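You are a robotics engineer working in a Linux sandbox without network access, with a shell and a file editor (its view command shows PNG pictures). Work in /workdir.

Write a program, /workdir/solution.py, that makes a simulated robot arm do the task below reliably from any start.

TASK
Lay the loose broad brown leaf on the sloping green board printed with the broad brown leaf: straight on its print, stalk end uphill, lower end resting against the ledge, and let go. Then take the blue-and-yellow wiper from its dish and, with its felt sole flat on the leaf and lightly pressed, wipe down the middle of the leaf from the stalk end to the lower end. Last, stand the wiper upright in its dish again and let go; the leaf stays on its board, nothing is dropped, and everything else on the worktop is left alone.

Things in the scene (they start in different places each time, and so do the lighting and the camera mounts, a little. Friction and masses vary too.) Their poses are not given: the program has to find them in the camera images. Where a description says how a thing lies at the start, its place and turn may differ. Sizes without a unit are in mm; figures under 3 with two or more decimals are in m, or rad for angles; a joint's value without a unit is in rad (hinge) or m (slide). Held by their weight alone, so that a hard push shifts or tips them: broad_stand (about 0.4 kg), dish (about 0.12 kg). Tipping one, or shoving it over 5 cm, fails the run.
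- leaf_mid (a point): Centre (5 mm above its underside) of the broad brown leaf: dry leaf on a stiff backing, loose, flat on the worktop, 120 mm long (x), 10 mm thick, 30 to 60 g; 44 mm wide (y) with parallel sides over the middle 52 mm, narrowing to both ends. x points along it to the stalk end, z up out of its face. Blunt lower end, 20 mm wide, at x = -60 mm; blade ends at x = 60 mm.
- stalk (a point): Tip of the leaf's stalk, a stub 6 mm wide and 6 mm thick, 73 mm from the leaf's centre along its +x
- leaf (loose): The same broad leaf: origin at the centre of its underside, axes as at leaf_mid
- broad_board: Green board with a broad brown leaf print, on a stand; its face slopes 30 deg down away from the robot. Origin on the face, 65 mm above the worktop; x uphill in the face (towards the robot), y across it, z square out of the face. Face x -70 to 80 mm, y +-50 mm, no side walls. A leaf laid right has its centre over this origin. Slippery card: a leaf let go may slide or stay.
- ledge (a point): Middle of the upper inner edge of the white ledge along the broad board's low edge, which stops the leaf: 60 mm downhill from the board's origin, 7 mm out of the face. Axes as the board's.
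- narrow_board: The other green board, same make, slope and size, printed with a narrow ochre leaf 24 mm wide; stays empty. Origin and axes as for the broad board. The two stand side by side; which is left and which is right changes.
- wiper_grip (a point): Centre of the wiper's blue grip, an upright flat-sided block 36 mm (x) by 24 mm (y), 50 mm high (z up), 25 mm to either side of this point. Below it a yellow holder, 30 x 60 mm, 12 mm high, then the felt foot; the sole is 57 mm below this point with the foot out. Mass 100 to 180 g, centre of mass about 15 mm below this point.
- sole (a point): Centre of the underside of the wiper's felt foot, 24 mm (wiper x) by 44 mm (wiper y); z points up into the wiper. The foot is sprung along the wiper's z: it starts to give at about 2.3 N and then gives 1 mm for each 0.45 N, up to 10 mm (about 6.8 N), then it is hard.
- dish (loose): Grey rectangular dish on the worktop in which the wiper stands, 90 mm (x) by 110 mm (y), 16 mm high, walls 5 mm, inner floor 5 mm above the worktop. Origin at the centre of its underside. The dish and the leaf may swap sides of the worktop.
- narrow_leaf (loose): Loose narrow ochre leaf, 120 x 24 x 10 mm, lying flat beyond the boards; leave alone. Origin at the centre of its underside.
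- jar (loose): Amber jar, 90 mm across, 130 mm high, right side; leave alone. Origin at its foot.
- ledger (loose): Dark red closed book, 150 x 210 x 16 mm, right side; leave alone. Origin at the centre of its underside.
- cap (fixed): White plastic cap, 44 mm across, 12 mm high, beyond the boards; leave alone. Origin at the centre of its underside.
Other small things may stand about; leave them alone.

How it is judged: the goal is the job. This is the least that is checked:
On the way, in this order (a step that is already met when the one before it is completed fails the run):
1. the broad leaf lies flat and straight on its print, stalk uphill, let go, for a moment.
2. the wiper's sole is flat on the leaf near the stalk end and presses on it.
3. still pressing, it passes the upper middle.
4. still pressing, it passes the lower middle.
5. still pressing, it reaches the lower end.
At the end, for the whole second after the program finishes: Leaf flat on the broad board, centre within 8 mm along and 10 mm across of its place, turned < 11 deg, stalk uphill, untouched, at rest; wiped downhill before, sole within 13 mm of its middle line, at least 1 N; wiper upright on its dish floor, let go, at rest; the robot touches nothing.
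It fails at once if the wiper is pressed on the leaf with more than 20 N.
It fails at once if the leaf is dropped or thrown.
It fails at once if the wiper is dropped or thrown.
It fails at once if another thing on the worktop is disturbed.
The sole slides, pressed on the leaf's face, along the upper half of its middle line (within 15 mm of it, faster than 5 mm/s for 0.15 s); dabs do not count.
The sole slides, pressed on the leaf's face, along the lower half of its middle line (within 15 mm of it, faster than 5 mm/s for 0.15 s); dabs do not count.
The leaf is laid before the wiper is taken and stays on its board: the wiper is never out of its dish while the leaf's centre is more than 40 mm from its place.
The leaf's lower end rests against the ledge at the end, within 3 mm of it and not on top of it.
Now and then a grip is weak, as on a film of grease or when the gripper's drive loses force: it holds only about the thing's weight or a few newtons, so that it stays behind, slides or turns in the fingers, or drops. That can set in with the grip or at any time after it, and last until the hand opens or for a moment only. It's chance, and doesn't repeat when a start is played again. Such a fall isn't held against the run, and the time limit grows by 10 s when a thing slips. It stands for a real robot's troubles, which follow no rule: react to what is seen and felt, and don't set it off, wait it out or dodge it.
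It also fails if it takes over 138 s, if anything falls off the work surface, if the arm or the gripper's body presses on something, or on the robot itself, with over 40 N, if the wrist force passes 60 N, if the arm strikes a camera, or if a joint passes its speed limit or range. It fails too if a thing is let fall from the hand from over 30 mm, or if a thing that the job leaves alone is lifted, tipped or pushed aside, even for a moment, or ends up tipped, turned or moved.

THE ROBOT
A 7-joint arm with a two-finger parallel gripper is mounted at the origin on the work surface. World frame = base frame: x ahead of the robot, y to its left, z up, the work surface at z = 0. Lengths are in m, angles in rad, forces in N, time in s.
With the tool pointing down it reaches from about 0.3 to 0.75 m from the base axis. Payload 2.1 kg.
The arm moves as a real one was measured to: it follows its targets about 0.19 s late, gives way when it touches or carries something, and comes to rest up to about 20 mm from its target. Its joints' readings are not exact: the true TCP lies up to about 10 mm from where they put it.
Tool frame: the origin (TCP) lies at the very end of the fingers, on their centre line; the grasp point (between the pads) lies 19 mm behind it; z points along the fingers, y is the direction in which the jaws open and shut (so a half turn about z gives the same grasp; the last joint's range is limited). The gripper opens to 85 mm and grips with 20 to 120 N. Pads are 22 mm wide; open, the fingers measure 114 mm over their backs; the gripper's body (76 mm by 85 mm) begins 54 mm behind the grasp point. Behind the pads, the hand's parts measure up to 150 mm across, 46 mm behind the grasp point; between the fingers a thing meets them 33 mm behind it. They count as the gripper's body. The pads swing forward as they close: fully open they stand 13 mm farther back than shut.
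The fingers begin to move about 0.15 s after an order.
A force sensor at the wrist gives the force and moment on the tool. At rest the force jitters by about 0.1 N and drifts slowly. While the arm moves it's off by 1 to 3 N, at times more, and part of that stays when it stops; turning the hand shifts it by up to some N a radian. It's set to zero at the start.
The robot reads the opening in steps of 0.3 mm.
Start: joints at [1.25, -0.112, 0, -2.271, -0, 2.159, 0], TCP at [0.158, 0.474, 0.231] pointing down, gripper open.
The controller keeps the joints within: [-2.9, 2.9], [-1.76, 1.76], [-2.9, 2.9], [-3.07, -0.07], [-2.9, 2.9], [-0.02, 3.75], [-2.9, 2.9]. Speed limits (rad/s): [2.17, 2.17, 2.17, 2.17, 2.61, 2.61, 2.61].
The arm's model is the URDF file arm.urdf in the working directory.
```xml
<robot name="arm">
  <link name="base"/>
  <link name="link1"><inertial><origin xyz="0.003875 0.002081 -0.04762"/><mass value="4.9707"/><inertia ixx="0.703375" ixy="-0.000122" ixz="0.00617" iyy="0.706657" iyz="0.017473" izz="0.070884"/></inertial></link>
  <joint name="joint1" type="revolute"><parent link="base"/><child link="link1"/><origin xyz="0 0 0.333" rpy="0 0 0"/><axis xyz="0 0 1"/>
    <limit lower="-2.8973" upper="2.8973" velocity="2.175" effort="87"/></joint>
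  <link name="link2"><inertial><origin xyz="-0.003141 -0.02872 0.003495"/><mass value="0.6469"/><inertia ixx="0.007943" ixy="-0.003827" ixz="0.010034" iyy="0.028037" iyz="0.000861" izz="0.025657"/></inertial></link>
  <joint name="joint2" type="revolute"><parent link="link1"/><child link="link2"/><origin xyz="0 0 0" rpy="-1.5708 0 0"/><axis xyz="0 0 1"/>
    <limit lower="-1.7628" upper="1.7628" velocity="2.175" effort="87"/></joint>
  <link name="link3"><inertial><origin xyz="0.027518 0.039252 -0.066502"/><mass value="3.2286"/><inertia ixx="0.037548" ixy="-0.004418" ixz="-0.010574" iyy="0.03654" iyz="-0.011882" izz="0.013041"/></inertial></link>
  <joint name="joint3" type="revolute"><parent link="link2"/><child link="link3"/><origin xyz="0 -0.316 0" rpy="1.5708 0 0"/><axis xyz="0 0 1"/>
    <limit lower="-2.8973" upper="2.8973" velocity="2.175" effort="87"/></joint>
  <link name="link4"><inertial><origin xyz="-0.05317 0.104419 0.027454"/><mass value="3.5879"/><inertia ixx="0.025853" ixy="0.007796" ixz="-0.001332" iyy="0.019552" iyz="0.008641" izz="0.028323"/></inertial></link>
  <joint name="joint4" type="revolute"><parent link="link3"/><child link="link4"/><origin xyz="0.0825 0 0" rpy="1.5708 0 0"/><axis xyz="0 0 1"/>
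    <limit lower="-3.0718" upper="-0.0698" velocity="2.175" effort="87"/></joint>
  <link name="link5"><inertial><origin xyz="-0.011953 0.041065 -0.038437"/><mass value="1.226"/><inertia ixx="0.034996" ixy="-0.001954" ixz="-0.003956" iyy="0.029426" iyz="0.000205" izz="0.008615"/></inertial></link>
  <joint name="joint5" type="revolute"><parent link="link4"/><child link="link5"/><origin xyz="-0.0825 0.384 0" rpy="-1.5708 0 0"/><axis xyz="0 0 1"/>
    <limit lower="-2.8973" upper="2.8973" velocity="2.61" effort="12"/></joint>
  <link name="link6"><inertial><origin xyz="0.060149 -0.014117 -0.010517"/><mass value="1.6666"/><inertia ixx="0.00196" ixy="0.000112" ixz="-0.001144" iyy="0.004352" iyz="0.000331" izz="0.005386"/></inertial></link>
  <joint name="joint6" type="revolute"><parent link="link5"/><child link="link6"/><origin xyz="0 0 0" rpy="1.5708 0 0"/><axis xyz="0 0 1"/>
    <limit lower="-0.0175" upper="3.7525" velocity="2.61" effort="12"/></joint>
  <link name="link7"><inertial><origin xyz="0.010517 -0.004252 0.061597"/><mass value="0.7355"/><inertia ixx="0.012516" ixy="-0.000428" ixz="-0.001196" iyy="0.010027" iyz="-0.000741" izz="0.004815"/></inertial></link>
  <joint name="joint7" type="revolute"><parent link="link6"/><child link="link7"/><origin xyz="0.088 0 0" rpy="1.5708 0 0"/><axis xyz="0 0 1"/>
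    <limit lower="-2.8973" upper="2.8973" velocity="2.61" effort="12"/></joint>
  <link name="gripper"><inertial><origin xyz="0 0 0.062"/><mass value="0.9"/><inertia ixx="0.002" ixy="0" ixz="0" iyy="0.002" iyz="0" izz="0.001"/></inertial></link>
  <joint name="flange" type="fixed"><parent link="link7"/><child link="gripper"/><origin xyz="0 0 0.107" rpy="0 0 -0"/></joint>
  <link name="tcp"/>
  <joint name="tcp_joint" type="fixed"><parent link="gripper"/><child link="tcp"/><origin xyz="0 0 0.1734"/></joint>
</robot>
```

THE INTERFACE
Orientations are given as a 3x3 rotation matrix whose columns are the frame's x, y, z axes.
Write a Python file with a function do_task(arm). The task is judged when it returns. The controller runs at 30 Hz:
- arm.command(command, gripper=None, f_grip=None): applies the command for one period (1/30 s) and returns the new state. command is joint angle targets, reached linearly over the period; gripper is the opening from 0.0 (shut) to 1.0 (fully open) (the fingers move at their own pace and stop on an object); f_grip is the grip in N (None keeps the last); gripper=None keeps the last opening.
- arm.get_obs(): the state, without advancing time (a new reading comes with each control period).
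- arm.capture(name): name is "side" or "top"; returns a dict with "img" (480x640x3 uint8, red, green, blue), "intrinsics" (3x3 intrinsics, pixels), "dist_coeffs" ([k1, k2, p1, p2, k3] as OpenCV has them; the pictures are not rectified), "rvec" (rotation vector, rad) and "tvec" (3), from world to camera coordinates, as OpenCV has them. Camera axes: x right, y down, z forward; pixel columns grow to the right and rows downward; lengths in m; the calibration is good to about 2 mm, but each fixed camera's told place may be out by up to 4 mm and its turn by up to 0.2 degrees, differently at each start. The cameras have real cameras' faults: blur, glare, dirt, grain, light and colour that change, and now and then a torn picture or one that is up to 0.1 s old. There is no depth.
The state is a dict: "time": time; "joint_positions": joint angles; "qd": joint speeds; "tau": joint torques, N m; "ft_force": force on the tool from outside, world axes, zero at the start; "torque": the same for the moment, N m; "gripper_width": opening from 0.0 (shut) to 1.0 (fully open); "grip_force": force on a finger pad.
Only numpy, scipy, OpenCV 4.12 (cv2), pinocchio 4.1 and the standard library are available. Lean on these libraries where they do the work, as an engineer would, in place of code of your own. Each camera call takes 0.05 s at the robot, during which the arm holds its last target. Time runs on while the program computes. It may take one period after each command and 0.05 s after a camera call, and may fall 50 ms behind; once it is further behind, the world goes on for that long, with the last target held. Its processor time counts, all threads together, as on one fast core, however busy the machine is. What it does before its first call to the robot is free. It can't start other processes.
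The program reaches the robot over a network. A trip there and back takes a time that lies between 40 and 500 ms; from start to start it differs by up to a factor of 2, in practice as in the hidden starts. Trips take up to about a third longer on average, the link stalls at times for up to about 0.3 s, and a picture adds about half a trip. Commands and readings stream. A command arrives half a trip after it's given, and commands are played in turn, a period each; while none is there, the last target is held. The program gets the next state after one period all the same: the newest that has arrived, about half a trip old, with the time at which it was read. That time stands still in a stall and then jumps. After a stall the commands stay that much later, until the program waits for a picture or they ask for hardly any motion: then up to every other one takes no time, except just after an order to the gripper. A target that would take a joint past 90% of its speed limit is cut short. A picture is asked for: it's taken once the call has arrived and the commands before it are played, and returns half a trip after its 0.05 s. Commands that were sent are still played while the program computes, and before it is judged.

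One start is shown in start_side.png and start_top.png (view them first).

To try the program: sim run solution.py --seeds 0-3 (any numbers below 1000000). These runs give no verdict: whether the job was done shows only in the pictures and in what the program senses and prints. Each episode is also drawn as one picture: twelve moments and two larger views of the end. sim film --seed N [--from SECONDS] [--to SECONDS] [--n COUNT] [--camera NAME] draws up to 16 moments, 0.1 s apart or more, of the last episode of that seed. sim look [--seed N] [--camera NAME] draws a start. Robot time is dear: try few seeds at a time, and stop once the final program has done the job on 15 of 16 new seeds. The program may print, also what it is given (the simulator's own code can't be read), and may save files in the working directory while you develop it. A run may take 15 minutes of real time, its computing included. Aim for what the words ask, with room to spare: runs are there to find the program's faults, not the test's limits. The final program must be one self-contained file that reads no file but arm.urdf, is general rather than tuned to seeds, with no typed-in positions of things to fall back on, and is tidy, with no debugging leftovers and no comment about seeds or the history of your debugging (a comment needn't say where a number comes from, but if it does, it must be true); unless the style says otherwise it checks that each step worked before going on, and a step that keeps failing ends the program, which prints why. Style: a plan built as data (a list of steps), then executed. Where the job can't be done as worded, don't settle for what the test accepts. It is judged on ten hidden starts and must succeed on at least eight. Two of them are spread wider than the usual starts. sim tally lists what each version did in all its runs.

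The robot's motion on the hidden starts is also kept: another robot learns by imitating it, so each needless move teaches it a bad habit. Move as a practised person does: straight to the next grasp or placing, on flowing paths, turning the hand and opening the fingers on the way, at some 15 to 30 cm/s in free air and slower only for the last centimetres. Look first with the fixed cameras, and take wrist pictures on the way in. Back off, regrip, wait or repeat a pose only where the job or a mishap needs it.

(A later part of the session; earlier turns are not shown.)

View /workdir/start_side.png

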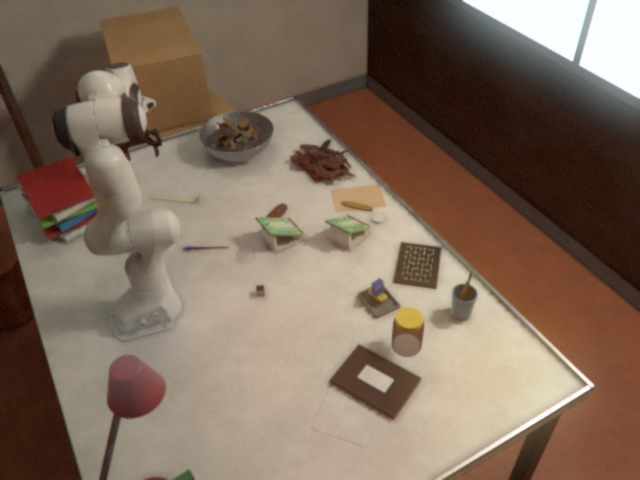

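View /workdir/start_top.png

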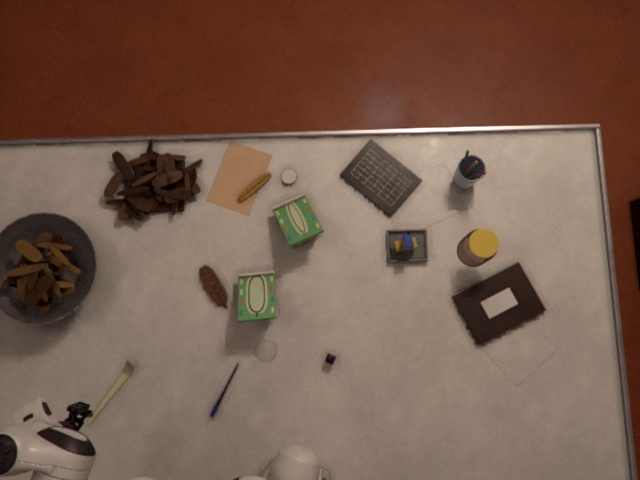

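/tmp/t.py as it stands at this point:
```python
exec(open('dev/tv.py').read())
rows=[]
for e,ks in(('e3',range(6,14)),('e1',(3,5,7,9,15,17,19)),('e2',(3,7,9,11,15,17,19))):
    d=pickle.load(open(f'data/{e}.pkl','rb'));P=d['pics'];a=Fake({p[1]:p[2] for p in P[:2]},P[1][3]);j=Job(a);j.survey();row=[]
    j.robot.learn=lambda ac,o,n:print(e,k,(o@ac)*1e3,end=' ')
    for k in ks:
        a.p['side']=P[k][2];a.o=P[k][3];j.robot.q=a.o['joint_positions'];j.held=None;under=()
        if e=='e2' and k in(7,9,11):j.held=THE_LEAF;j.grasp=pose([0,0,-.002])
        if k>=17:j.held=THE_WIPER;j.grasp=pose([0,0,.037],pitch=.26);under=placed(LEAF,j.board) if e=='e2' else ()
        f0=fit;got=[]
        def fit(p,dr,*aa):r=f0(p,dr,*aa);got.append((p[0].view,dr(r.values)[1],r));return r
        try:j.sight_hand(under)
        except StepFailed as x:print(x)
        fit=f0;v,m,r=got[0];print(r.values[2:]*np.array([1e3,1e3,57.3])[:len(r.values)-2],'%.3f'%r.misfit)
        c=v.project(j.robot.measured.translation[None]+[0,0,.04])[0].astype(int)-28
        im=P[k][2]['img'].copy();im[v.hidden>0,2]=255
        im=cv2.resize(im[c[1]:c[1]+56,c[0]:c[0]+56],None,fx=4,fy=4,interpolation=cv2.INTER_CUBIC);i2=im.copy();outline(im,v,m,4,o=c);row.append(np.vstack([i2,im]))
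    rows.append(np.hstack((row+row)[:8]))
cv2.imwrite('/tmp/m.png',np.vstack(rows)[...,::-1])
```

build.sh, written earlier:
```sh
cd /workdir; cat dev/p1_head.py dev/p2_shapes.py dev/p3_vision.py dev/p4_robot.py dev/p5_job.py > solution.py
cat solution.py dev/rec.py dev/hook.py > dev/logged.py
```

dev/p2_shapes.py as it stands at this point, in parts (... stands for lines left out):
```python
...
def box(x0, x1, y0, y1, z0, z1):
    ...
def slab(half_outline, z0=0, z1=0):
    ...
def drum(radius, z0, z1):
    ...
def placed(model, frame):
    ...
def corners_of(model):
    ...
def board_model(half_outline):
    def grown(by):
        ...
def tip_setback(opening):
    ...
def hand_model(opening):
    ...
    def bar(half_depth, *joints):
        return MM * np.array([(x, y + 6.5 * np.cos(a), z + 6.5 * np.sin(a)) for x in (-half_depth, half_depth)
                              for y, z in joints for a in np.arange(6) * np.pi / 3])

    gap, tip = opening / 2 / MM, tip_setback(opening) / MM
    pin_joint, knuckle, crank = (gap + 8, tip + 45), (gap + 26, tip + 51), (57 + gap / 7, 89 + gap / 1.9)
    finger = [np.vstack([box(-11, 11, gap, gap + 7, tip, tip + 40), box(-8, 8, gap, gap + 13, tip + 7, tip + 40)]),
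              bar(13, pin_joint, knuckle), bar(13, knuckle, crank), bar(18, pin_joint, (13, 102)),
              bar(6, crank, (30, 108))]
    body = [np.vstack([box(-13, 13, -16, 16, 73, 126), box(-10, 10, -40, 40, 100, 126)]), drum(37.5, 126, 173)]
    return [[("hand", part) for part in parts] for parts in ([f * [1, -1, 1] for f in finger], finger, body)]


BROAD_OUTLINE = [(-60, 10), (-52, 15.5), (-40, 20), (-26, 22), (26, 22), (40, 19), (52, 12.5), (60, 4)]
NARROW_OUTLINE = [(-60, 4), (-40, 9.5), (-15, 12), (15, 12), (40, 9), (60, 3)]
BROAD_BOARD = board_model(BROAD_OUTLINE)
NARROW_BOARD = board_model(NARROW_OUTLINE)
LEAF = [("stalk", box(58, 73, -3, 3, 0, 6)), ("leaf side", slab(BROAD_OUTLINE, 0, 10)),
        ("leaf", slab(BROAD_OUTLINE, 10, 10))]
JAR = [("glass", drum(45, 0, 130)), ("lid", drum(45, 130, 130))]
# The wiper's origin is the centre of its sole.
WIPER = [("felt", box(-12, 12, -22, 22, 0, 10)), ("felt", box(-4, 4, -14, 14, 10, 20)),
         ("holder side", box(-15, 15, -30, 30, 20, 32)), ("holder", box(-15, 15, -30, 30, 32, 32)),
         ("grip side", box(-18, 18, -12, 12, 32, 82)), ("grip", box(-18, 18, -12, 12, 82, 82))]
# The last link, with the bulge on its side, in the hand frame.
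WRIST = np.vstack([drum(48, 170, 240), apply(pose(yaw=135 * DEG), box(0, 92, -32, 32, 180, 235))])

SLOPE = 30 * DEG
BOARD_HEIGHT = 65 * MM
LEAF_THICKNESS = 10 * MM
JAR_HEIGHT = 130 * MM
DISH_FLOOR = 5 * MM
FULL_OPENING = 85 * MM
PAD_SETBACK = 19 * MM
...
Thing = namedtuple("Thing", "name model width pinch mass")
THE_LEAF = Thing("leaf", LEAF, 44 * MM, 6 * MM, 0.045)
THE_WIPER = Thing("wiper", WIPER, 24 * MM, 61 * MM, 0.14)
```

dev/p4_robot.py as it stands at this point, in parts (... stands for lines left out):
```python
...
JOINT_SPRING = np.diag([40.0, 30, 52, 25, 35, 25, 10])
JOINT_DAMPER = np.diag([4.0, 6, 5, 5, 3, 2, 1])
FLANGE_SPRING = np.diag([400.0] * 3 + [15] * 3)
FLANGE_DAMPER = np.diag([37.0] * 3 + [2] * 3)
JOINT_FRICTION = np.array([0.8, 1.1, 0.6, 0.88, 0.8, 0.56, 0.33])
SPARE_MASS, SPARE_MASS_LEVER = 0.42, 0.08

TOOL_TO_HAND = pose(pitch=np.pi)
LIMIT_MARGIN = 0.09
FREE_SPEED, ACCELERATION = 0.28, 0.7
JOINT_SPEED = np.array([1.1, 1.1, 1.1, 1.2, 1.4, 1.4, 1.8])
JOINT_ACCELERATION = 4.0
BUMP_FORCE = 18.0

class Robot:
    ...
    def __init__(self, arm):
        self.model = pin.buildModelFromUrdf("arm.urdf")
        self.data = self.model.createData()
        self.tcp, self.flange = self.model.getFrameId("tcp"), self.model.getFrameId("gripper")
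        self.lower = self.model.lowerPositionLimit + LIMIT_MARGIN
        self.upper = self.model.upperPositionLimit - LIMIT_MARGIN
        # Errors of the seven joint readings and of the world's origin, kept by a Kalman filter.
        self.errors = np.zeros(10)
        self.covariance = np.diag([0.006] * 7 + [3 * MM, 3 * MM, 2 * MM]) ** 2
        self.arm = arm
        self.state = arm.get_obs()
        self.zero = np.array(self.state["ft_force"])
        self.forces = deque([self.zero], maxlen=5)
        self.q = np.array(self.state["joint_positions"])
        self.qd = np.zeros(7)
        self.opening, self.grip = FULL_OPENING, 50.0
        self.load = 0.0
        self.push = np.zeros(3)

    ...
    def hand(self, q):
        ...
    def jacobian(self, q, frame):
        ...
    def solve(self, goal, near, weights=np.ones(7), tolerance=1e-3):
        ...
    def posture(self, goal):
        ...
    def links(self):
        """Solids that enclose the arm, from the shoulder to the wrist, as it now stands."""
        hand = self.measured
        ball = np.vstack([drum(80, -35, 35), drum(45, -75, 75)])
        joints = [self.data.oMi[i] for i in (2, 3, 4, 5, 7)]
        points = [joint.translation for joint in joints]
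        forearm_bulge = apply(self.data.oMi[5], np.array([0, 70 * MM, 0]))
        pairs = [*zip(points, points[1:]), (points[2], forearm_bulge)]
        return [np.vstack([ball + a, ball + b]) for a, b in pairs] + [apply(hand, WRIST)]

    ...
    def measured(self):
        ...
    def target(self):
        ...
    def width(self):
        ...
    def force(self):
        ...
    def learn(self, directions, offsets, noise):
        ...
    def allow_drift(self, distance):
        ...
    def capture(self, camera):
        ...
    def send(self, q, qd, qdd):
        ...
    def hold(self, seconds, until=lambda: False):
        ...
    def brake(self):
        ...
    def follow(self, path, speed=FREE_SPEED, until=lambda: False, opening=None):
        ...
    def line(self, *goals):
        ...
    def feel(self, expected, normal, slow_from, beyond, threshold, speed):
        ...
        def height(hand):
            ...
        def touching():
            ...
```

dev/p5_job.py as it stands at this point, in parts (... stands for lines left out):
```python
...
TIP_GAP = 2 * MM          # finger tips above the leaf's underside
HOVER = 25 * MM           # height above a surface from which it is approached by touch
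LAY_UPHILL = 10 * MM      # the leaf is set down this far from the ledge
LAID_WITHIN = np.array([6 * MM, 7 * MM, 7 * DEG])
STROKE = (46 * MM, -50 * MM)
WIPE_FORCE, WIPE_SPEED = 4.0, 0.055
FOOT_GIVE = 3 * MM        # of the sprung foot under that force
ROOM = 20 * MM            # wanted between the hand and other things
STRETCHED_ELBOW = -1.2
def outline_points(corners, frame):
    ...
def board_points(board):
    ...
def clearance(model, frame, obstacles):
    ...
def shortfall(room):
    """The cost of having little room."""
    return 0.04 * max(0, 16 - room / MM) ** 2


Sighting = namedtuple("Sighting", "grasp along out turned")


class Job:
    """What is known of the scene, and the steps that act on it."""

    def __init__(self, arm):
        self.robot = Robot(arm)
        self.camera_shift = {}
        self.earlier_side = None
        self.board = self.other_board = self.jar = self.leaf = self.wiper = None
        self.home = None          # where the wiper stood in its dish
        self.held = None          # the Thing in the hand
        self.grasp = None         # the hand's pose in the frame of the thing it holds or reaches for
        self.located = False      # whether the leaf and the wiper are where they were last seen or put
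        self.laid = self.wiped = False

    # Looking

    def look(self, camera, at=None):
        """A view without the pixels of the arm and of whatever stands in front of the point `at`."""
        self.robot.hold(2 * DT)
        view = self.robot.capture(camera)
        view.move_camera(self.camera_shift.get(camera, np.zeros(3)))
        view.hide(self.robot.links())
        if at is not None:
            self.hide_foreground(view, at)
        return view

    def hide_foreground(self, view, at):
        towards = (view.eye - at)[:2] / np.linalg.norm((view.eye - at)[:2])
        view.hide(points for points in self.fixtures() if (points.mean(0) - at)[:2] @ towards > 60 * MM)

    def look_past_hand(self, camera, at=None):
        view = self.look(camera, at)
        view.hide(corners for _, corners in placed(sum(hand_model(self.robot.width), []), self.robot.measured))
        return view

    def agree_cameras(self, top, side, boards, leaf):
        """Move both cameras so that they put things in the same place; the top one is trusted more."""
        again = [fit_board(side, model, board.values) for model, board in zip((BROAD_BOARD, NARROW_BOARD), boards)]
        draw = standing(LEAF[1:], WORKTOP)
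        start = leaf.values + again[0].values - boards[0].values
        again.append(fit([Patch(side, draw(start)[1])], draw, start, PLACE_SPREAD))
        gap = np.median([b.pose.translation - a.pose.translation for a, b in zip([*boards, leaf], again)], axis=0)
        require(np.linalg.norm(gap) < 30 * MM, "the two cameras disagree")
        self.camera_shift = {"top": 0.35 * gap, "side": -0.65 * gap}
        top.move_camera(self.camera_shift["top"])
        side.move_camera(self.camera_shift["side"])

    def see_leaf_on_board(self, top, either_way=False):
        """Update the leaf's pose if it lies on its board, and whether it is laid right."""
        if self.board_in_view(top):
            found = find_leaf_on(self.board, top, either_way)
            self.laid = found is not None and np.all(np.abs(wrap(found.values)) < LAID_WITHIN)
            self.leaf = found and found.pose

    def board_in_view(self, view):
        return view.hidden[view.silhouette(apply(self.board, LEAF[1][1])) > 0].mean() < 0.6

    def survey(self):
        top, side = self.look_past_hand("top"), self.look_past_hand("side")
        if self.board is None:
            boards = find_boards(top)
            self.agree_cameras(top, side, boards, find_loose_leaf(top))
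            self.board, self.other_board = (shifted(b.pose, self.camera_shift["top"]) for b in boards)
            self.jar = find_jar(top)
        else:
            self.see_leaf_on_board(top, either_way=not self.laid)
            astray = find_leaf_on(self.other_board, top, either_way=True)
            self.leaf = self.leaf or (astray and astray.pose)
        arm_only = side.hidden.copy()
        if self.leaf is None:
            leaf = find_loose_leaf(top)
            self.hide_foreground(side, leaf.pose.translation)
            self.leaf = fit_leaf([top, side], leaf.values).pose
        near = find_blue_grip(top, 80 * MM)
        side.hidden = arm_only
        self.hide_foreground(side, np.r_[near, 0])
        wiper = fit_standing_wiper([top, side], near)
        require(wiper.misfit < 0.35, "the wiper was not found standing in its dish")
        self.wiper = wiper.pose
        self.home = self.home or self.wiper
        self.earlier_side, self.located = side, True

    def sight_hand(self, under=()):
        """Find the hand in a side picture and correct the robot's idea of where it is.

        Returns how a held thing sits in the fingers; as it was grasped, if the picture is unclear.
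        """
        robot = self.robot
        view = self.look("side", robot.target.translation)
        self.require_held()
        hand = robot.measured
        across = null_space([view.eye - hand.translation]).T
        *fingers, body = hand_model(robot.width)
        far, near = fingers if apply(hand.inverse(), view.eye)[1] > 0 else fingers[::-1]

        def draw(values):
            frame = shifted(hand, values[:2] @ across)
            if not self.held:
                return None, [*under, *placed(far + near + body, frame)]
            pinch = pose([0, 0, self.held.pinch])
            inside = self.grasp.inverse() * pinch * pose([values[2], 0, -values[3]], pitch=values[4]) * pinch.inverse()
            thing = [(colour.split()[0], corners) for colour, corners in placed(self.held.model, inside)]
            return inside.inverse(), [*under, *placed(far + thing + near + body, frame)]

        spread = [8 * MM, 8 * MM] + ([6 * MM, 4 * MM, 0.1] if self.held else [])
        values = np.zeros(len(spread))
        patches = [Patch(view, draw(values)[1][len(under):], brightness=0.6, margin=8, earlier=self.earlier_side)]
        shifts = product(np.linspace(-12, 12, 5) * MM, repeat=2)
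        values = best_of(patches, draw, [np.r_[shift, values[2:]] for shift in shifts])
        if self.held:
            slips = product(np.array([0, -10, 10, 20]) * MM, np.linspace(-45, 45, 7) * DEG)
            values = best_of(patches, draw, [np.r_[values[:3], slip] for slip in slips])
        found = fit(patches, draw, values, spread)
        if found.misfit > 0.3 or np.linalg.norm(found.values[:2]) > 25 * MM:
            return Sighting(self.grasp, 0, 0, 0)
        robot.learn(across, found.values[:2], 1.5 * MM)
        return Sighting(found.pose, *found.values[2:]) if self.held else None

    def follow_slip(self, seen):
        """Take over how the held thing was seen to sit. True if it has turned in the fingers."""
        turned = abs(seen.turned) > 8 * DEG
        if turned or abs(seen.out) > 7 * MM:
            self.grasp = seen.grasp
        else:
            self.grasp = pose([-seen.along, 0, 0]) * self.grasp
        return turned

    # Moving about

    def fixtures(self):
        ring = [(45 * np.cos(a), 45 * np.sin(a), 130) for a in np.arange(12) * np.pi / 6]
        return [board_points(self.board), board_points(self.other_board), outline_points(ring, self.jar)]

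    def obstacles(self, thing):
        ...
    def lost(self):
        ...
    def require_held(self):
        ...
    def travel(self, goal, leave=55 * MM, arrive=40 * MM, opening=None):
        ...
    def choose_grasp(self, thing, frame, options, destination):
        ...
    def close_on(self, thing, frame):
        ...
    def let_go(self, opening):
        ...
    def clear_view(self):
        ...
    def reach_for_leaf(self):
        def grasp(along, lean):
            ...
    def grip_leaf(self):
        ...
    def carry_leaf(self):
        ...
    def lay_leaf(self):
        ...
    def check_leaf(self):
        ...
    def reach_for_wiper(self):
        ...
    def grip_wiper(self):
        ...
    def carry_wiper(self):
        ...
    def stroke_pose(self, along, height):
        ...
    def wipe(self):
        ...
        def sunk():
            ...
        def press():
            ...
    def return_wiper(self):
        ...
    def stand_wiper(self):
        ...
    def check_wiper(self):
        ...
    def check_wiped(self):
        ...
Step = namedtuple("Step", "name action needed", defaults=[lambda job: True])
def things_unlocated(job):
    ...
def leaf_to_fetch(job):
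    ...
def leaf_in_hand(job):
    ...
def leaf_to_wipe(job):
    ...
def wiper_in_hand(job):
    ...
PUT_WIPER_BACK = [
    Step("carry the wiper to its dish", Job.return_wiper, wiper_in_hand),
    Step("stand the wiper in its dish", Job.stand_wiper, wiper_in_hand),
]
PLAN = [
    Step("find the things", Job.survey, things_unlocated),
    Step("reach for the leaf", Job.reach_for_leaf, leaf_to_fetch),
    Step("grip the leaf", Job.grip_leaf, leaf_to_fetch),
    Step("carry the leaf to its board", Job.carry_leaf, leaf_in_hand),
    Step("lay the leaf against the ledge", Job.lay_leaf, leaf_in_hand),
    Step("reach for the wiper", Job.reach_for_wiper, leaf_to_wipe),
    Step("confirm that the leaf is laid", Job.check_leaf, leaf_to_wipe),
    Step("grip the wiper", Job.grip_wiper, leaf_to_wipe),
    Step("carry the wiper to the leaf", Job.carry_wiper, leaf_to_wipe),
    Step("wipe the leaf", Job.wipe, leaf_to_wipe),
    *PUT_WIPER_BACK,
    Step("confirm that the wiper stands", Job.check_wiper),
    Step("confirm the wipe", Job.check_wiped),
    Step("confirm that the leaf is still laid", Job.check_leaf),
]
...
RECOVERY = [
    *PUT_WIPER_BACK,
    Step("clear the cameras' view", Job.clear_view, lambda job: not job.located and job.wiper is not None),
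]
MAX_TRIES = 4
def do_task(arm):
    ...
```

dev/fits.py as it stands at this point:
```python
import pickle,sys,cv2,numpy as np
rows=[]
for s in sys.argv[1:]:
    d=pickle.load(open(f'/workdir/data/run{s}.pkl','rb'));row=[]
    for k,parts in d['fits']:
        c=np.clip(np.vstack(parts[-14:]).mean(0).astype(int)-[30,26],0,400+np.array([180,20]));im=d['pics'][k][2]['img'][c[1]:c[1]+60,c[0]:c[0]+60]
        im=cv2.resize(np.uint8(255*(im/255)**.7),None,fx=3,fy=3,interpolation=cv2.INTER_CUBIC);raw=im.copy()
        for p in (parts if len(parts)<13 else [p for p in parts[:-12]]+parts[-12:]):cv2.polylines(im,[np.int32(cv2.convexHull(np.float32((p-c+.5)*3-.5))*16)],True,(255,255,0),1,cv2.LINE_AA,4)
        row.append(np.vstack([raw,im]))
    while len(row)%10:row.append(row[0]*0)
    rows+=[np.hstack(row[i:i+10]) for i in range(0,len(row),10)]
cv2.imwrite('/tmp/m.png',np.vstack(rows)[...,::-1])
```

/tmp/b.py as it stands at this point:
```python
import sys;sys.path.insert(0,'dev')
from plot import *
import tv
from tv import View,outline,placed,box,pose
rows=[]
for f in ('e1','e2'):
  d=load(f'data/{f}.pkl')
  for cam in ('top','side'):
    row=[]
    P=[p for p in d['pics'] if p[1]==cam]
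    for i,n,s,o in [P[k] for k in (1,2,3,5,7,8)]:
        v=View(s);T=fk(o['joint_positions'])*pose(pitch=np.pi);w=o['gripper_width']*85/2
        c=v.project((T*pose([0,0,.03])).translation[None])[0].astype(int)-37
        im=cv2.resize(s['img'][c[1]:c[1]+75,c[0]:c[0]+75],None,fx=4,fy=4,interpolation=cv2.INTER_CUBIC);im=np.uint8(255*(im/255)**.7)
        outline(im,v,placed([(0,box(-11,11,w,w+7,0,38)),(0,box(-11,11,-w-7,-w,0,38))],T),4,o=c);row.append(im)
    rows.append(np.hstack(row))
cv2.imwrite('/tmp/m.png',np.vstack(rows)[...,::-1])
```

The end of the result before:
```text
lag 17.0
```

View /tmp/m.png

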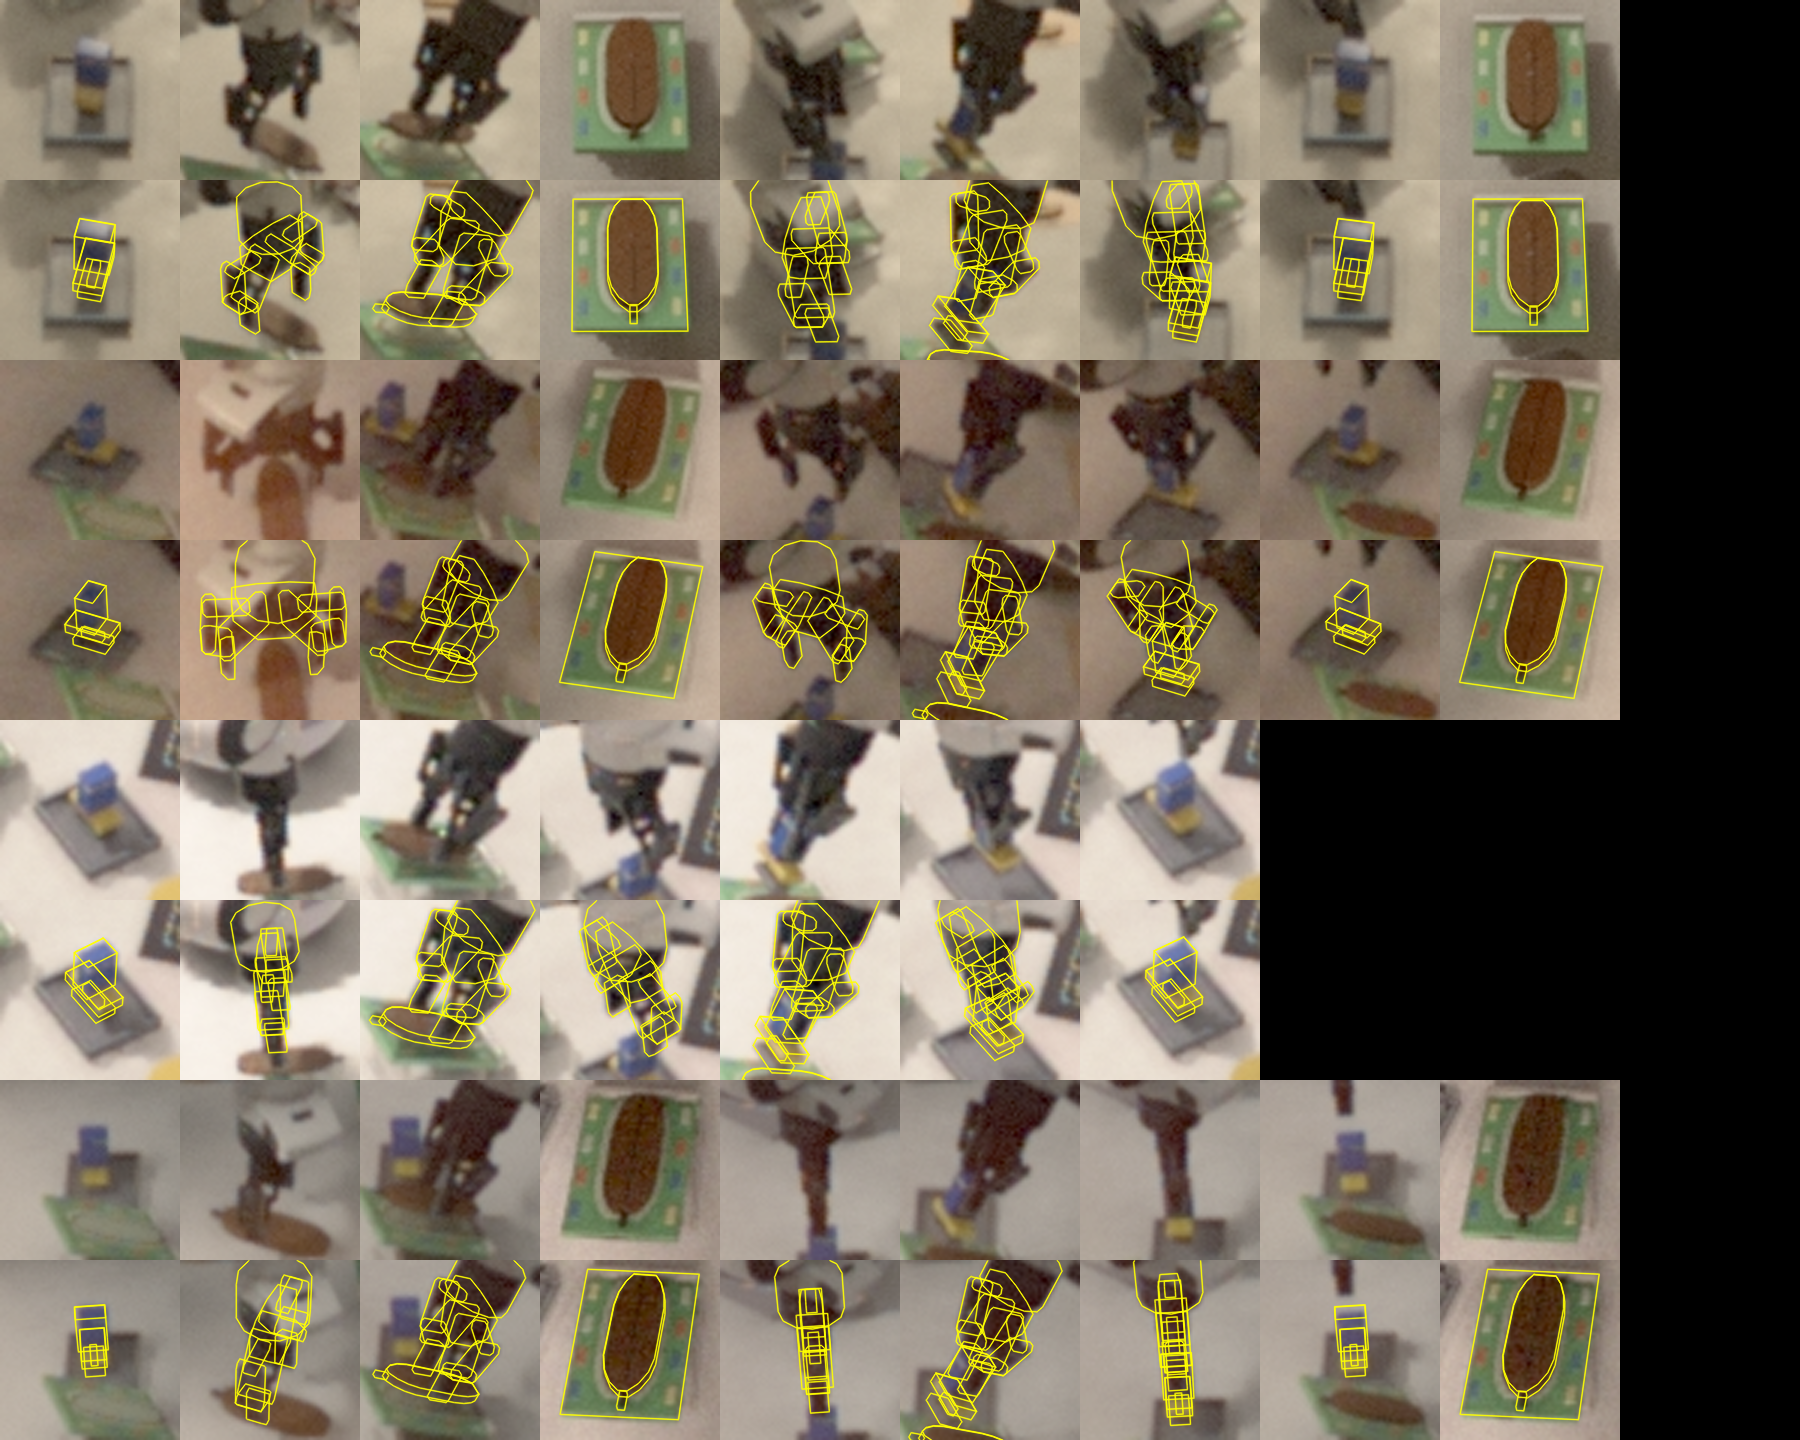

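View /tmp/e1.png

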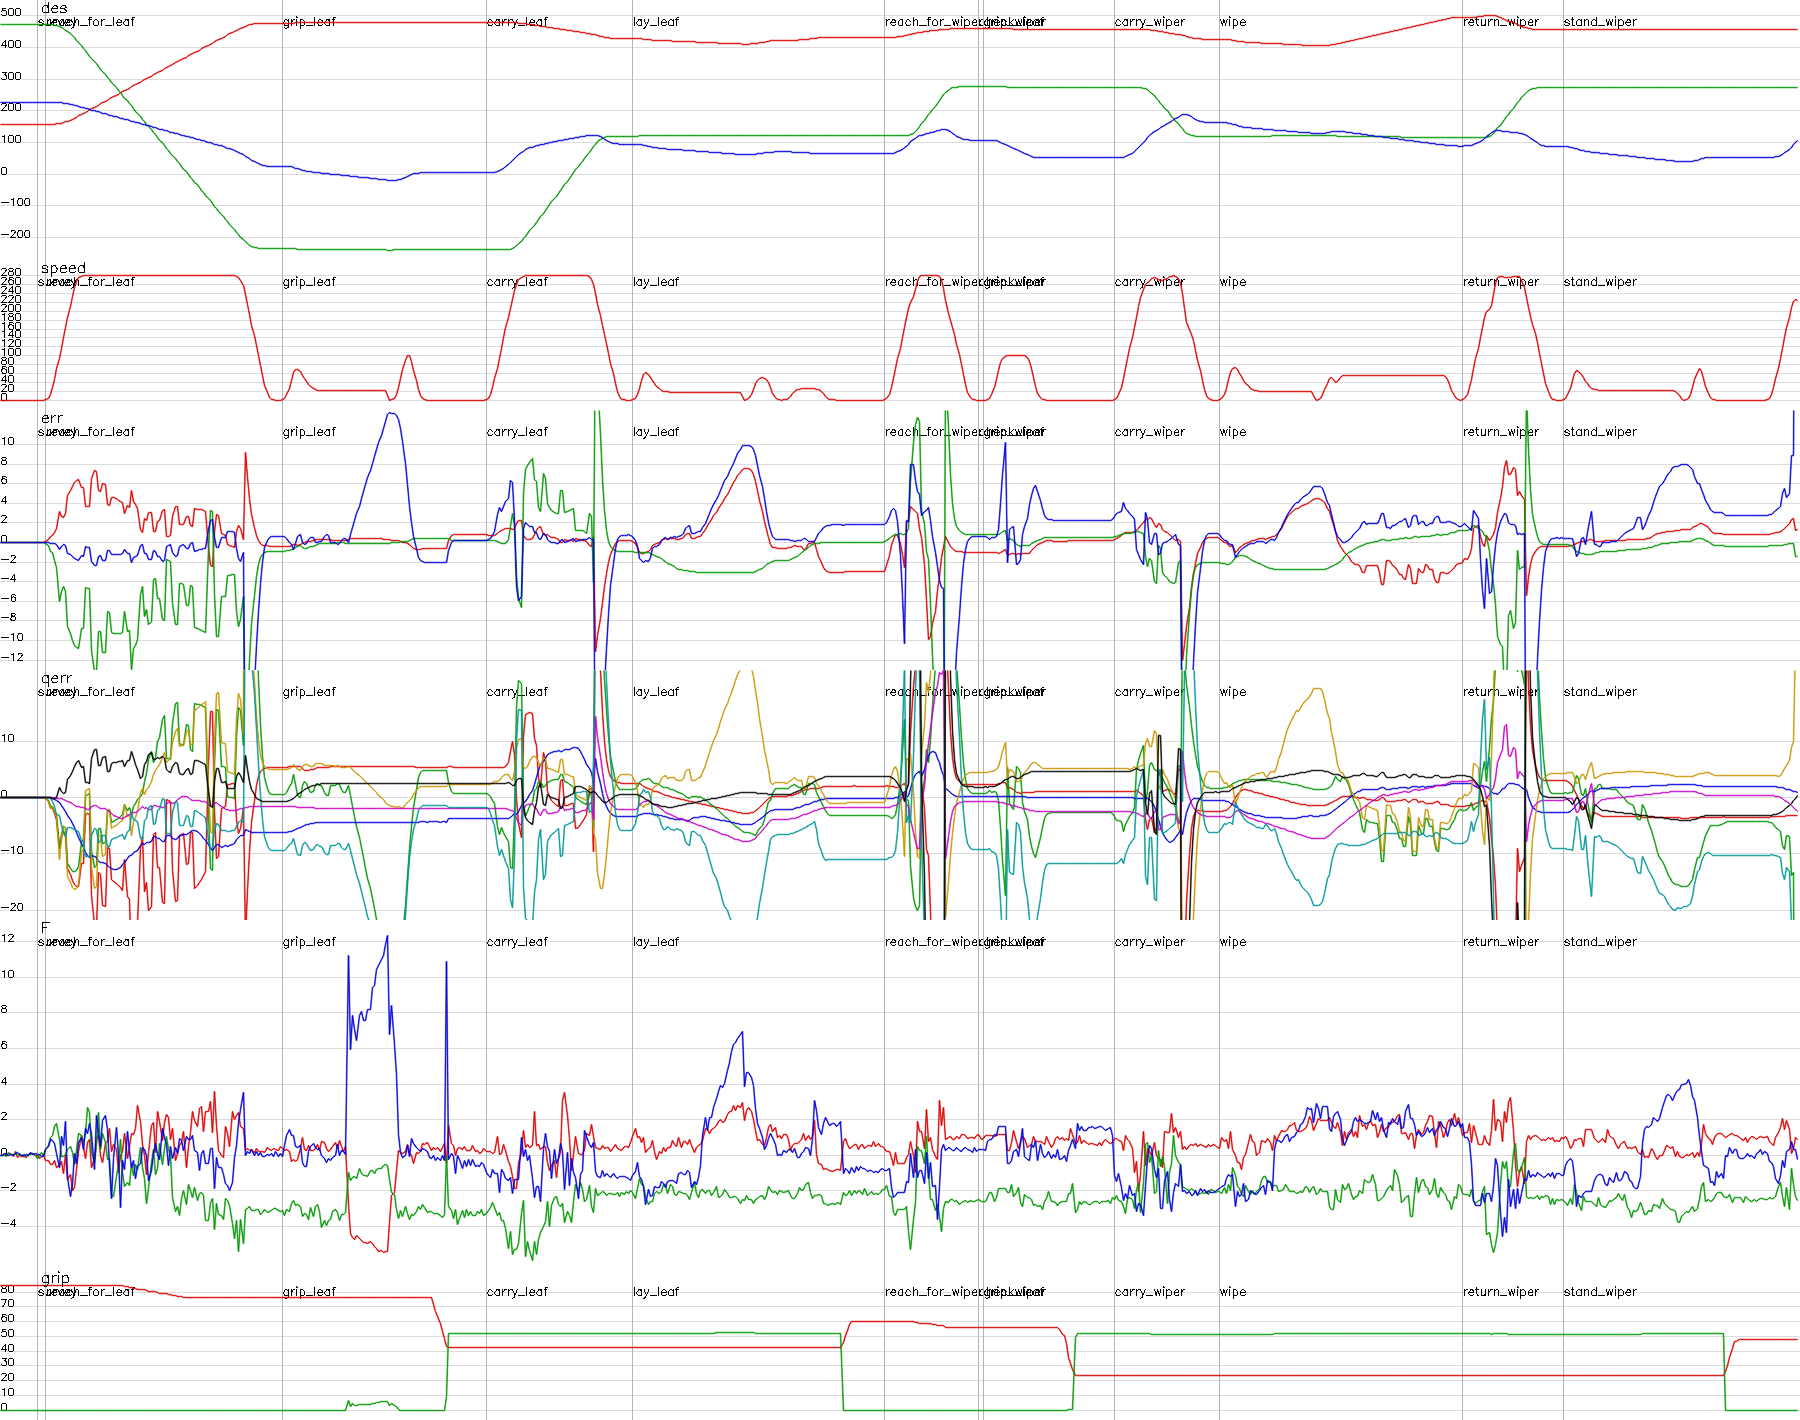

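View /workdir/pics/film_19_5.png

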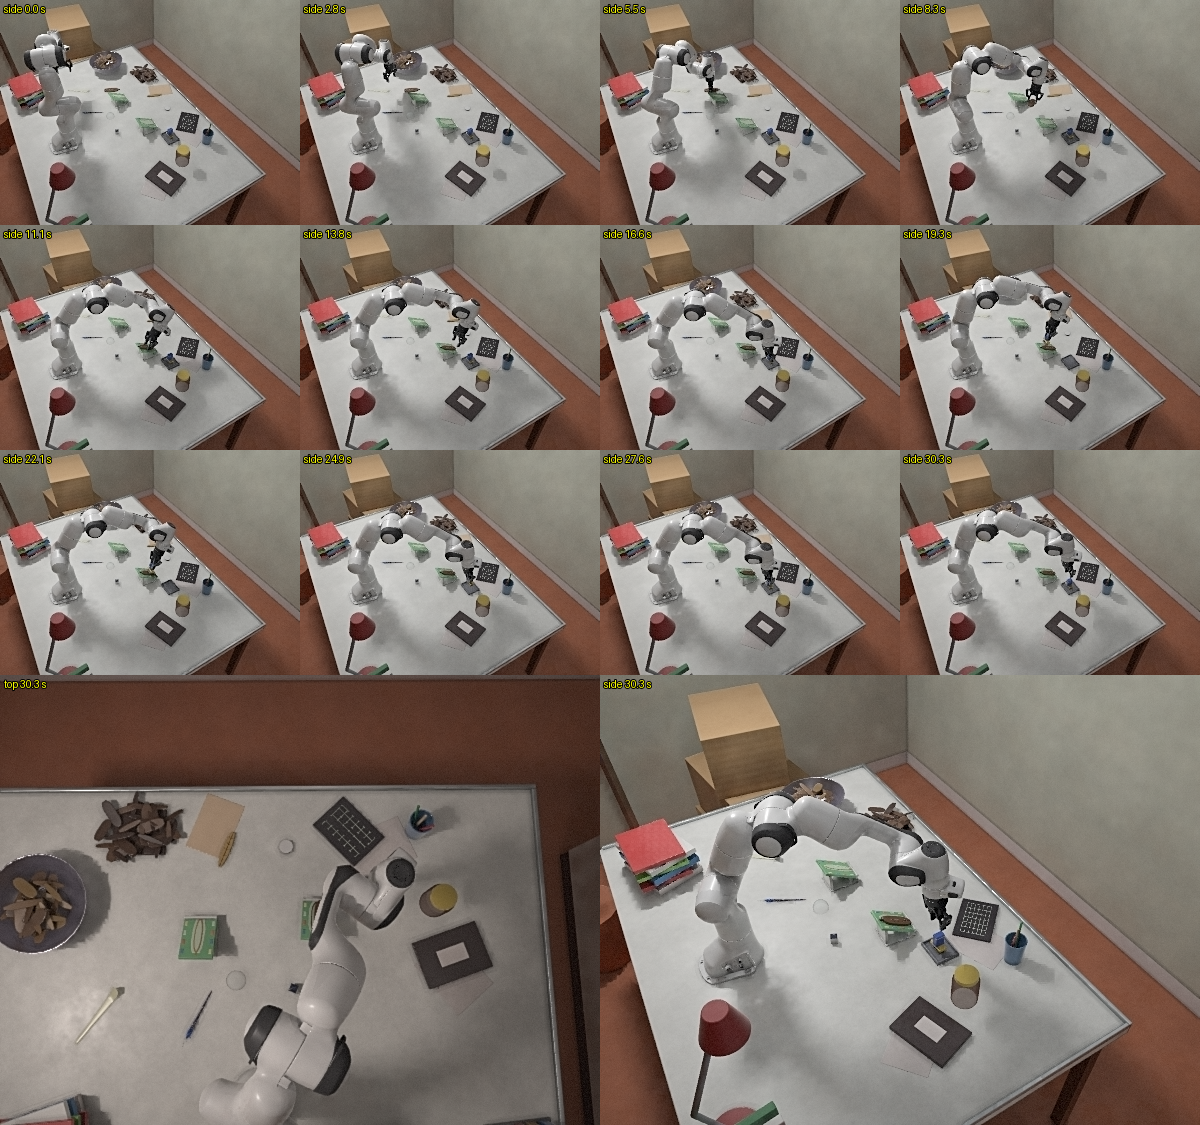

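```bash
cd /workdir; python3 - <<'E'
p='dev/p2_shapes.py';s=open(p).read()
a=s.index("# The last link");b=s.index("SLOPE =")
s=s[:a]+'''# The arm's last link and the bulge on its side, in the hand frame.
WRIST = [("wrist", drum(32, 173, 183)), ("wrist", drum(44, 183, 230))]
WRIST_BULGE = apply(pose(yaw=135 * DEG), box(25, 94, -33, 33, 178, 225))

'''+s[b:]
open(p,'w').write(s)
p='dev/p4_robot.py';s=open(p).read()
s=s.replace("[apply(hand, WRIST)]","[apply(hand, WRIST_BULGE)]").replace("ball = np.vstack([drum(80, -35, 35), drum(45, -75, 75)])","ball = np.vstack([drum(70, -30, 30), drum(38, -68, 68)])")
s=s.replace('''        self.errors = np.zeros(10)
        self.covariance = np.diag([0.006] * 7 + [3 * MM, 3 * MM, 2 * MM]) ** 2
''','''        self.errors = np.r_[np.zeros(9), -SAG]
        self.covariance = np.diag([0.007, 0.003, 0.005, 0.003, 0.005, 0.005, 0.005, 4 * MM, 4 * MM, 1 * MM]) ** 2
''').replace("TOOL_TO_HAND =","SAG = 4.5 * MM            # the hand is usually this much lower than the joints' readings say\nTOOL_TO_HAND =")
open(p,'w').write(s)
p='dev/p5_job.py';s=open(p).read()
a=s.index("        def draw(values):\n            frame = shifted(hand");b=s.index("    # Moving about")
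s=s[:a]+'''        def draw(values):
            """values: the hand's shift across the view, then the thing's slip along x, outwards and in pitch."""
            along, out, turn = np.r_[values[2:], 0, 0, 0][:3]
            grasp, thing = None, []
            if self.held:
                pinch = pose([0, 0, self.held.pinch])
                grasp = pinch * pose([along, 0, -out], pitch=turn).inverse() * pinch.inverse() * self.grasp
                thing = [(colour.split()[0], corners) for colour, corners in placed(self.held.model, grasp.inverse())]
            return grasp, [*under, *placed(far + thing + near + body + WRIST, shifted(hand, values[:2] @ across))]

        patches = [Patch(view, draw(np.zeros(2))[1][len(under):-1], 0.6, margin=8, earlier=self.earlier_side)]
        shift = best_of(patches, draw, [np.array(shift) for shift in product(np.linspace(-12, 12, 5) * MM, repeat=2)])
        if self.held:
            found = fit(patches, draw, [*shift, 0], [8 * MM, 8 * MM, 4 * MM])
            slips = product(np.array([0, -10, 10, 20]) * MM, np.linspace(-48, 48, 9) * DEG)
            slip = best_of(patches, draw, [np.r_[found.values[:2], 0, slip] for slip in slips])
            slipped = fit(patches, draw, slip, [8 * MM, 8 * MM, 4 * MM, 6 * MM, 0.15])
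            DEBUG(found, slipped)
        else:
            found = fit(patches, draw, shift, [8 * MM, 8 * MM])
            DEBUG(found, None)

'''+s[b:]
s=s.replace("sum(hand_model(self.robot.width), []), self.robot.measured","sum(hand_model(self.robot.width), WRIST), self.robot.measured")
open(p,'w').write(s)
E
sh dev/build.sh
cat > dev/replay.py <<'E'
exec(open('dev/tv.py').read())
def job_for(d,st):
    P=d['pics'][st['pic']];a=Fake({'side':P[2]},P[3]);j=Job(a);j.camera_shift=st['shift'];j.board,j.other_board,j.jar=map(pin.SE3,st['fix'])
    j.held={'leaf':THE_LEAF,'wiper':THE_WIPER,None:None}[st['held']];j.grasp=pin.SE3(st['grasp']);j.earlier_side=View(P[2]);j.earlier_side.image=st['earlier'].astype(np.float32);return j
def sights(seeds):
    for s in seeds:
        d=pickle.load(open(f'data/run{s}.pkl','rb'))
        for k,st in enumerate(d['sights']):
            if st['pic']<len(d['pics']):yield s,k,d,st
E
cat > /tmp/t.py <<'E'
exec(open('dev/replay.py').read())
ims=[]
for s,k,d,st in sights((3,4,5,6)):
    j=job_for(d,st)
    f0=fit;got=[]
    def fit(p,dr,*aa):r=f0(p,dr,*aa);got.append((p[0].view,dr(r.values)[1],r));return r
    def DEBUG(a,b):
        v=got[0][0];ac=null_space([v.eye-j.robot.measured.translation]).T;e=a.values[:2]@ac;ray=v.eye-j.robot.measured.translation;e=e-ray*e[2]/ray[2]
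        print(s,k,st['held'],'xy',e[:2]*1e3,a.values[2:]*1e3,'%.3f'%a.misfit,b and (b.values[2:]*[1e3,1e3,57.3],round(float(b.misfit/a.misfit),2)))
    j.sight_hand(st['under']);fit=f0
    v,m,r=got[0];c=v.project(j.robot.measured.translation[None]+[0,0,.08])[0].astype(int)-40
    im=d['pics'][st['pic']][2]['img'].copy();im[v.hidden>0,2]=255
    im=cv2.resize(im[c[1]:c[1]+80,c[0]:c[0]+80],None,fx=4,fy=4,interpolation=cv2.INTER_CUBIC);outline(im,v,m,4,o=c);ims.append(im)
cv2.imwrite('/tmp/m.png',np.vstack([np.hstack(ims[i:i+5]) for i in range(0,20,5)])[...,::-1])
E
OMP_NUM_THREADS=1 python3 /tmp/t.py
```

View /tmp/m.png

```text
3 0 None xy [-5.5 -0.7] [] 0.102 None
3 1 leaf xy [-2.7  4.5] [-1.1] 0.088 (array([-1.6,  3.2, -1. ]), 0.97)
3 2 None xy [-1.5  6.1] [] 0.072 None
3 3 wiper xy [-3.2  4.1] [3.1] 0.066 (array([ 0.8,  0.3, -3.9]), 0.99)
3 4 wiper xy [-3.5  5.7] [2.] 0.081 (array([ 0.9, -4. , -2.6]), 0.97)
4 0 None xy [-5.5  6.7] [] 0.152 None
4 1 leaf xy [-5.5  5.3] [3.2] 0.118 (array([ 2.6,  2. , -0.6]), 0.99)
4 2 None xy [-7.2  5.3] [] 0.088 None
4 3 wiper xy [-5.2  5.7] [-3.3] 0.099 (array([-3.2,  0.4, -0.2]), 1.0)
4 4 wiper xy [-8.2  2.4] [0.6] 0.113 (array([ 3.1, -0.6,  6. ]), 0.99)
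5 0 None xy [ 2.8 25.3] [] 0.072 None
5 1 leaf xy [-2.3  7. ] [3.] 0.072 (array([-1.2,  7.1, -5.6]), 0.95)
5 2 None xy [-1.   7.4] [] 0.080 None
5 3 wiper xy [-1.2  7.8] [-6.1] 0.062 (array([-4.8,  1.5,  5.4]), 0.99)
5 4 wiper xy [-1.7  6.5] [-3.9] 0.070 (array([ 1.7,  5.4, 11.3]), 1.03)
6 0 None xy [-1.5  6.7] [] 0.096 None
6 1 leaf xy [-4.5  3.4] [1.7] 0.066 (array([ 0.5,  1.1, -2.2]), 0.99)
6 2 None xy [-1.3  8.8] [] 0.105 None
6 3 wiper xy [-3.1  5.6] [1.6] 0.093 (array([-0.3,  1.4, -7. ]), 0.98)
6 4 wiper xy [-1.9  5.4] [-0.3] 0.081 (array([-0.2,  8.9, -0.7]), 0.91)
```

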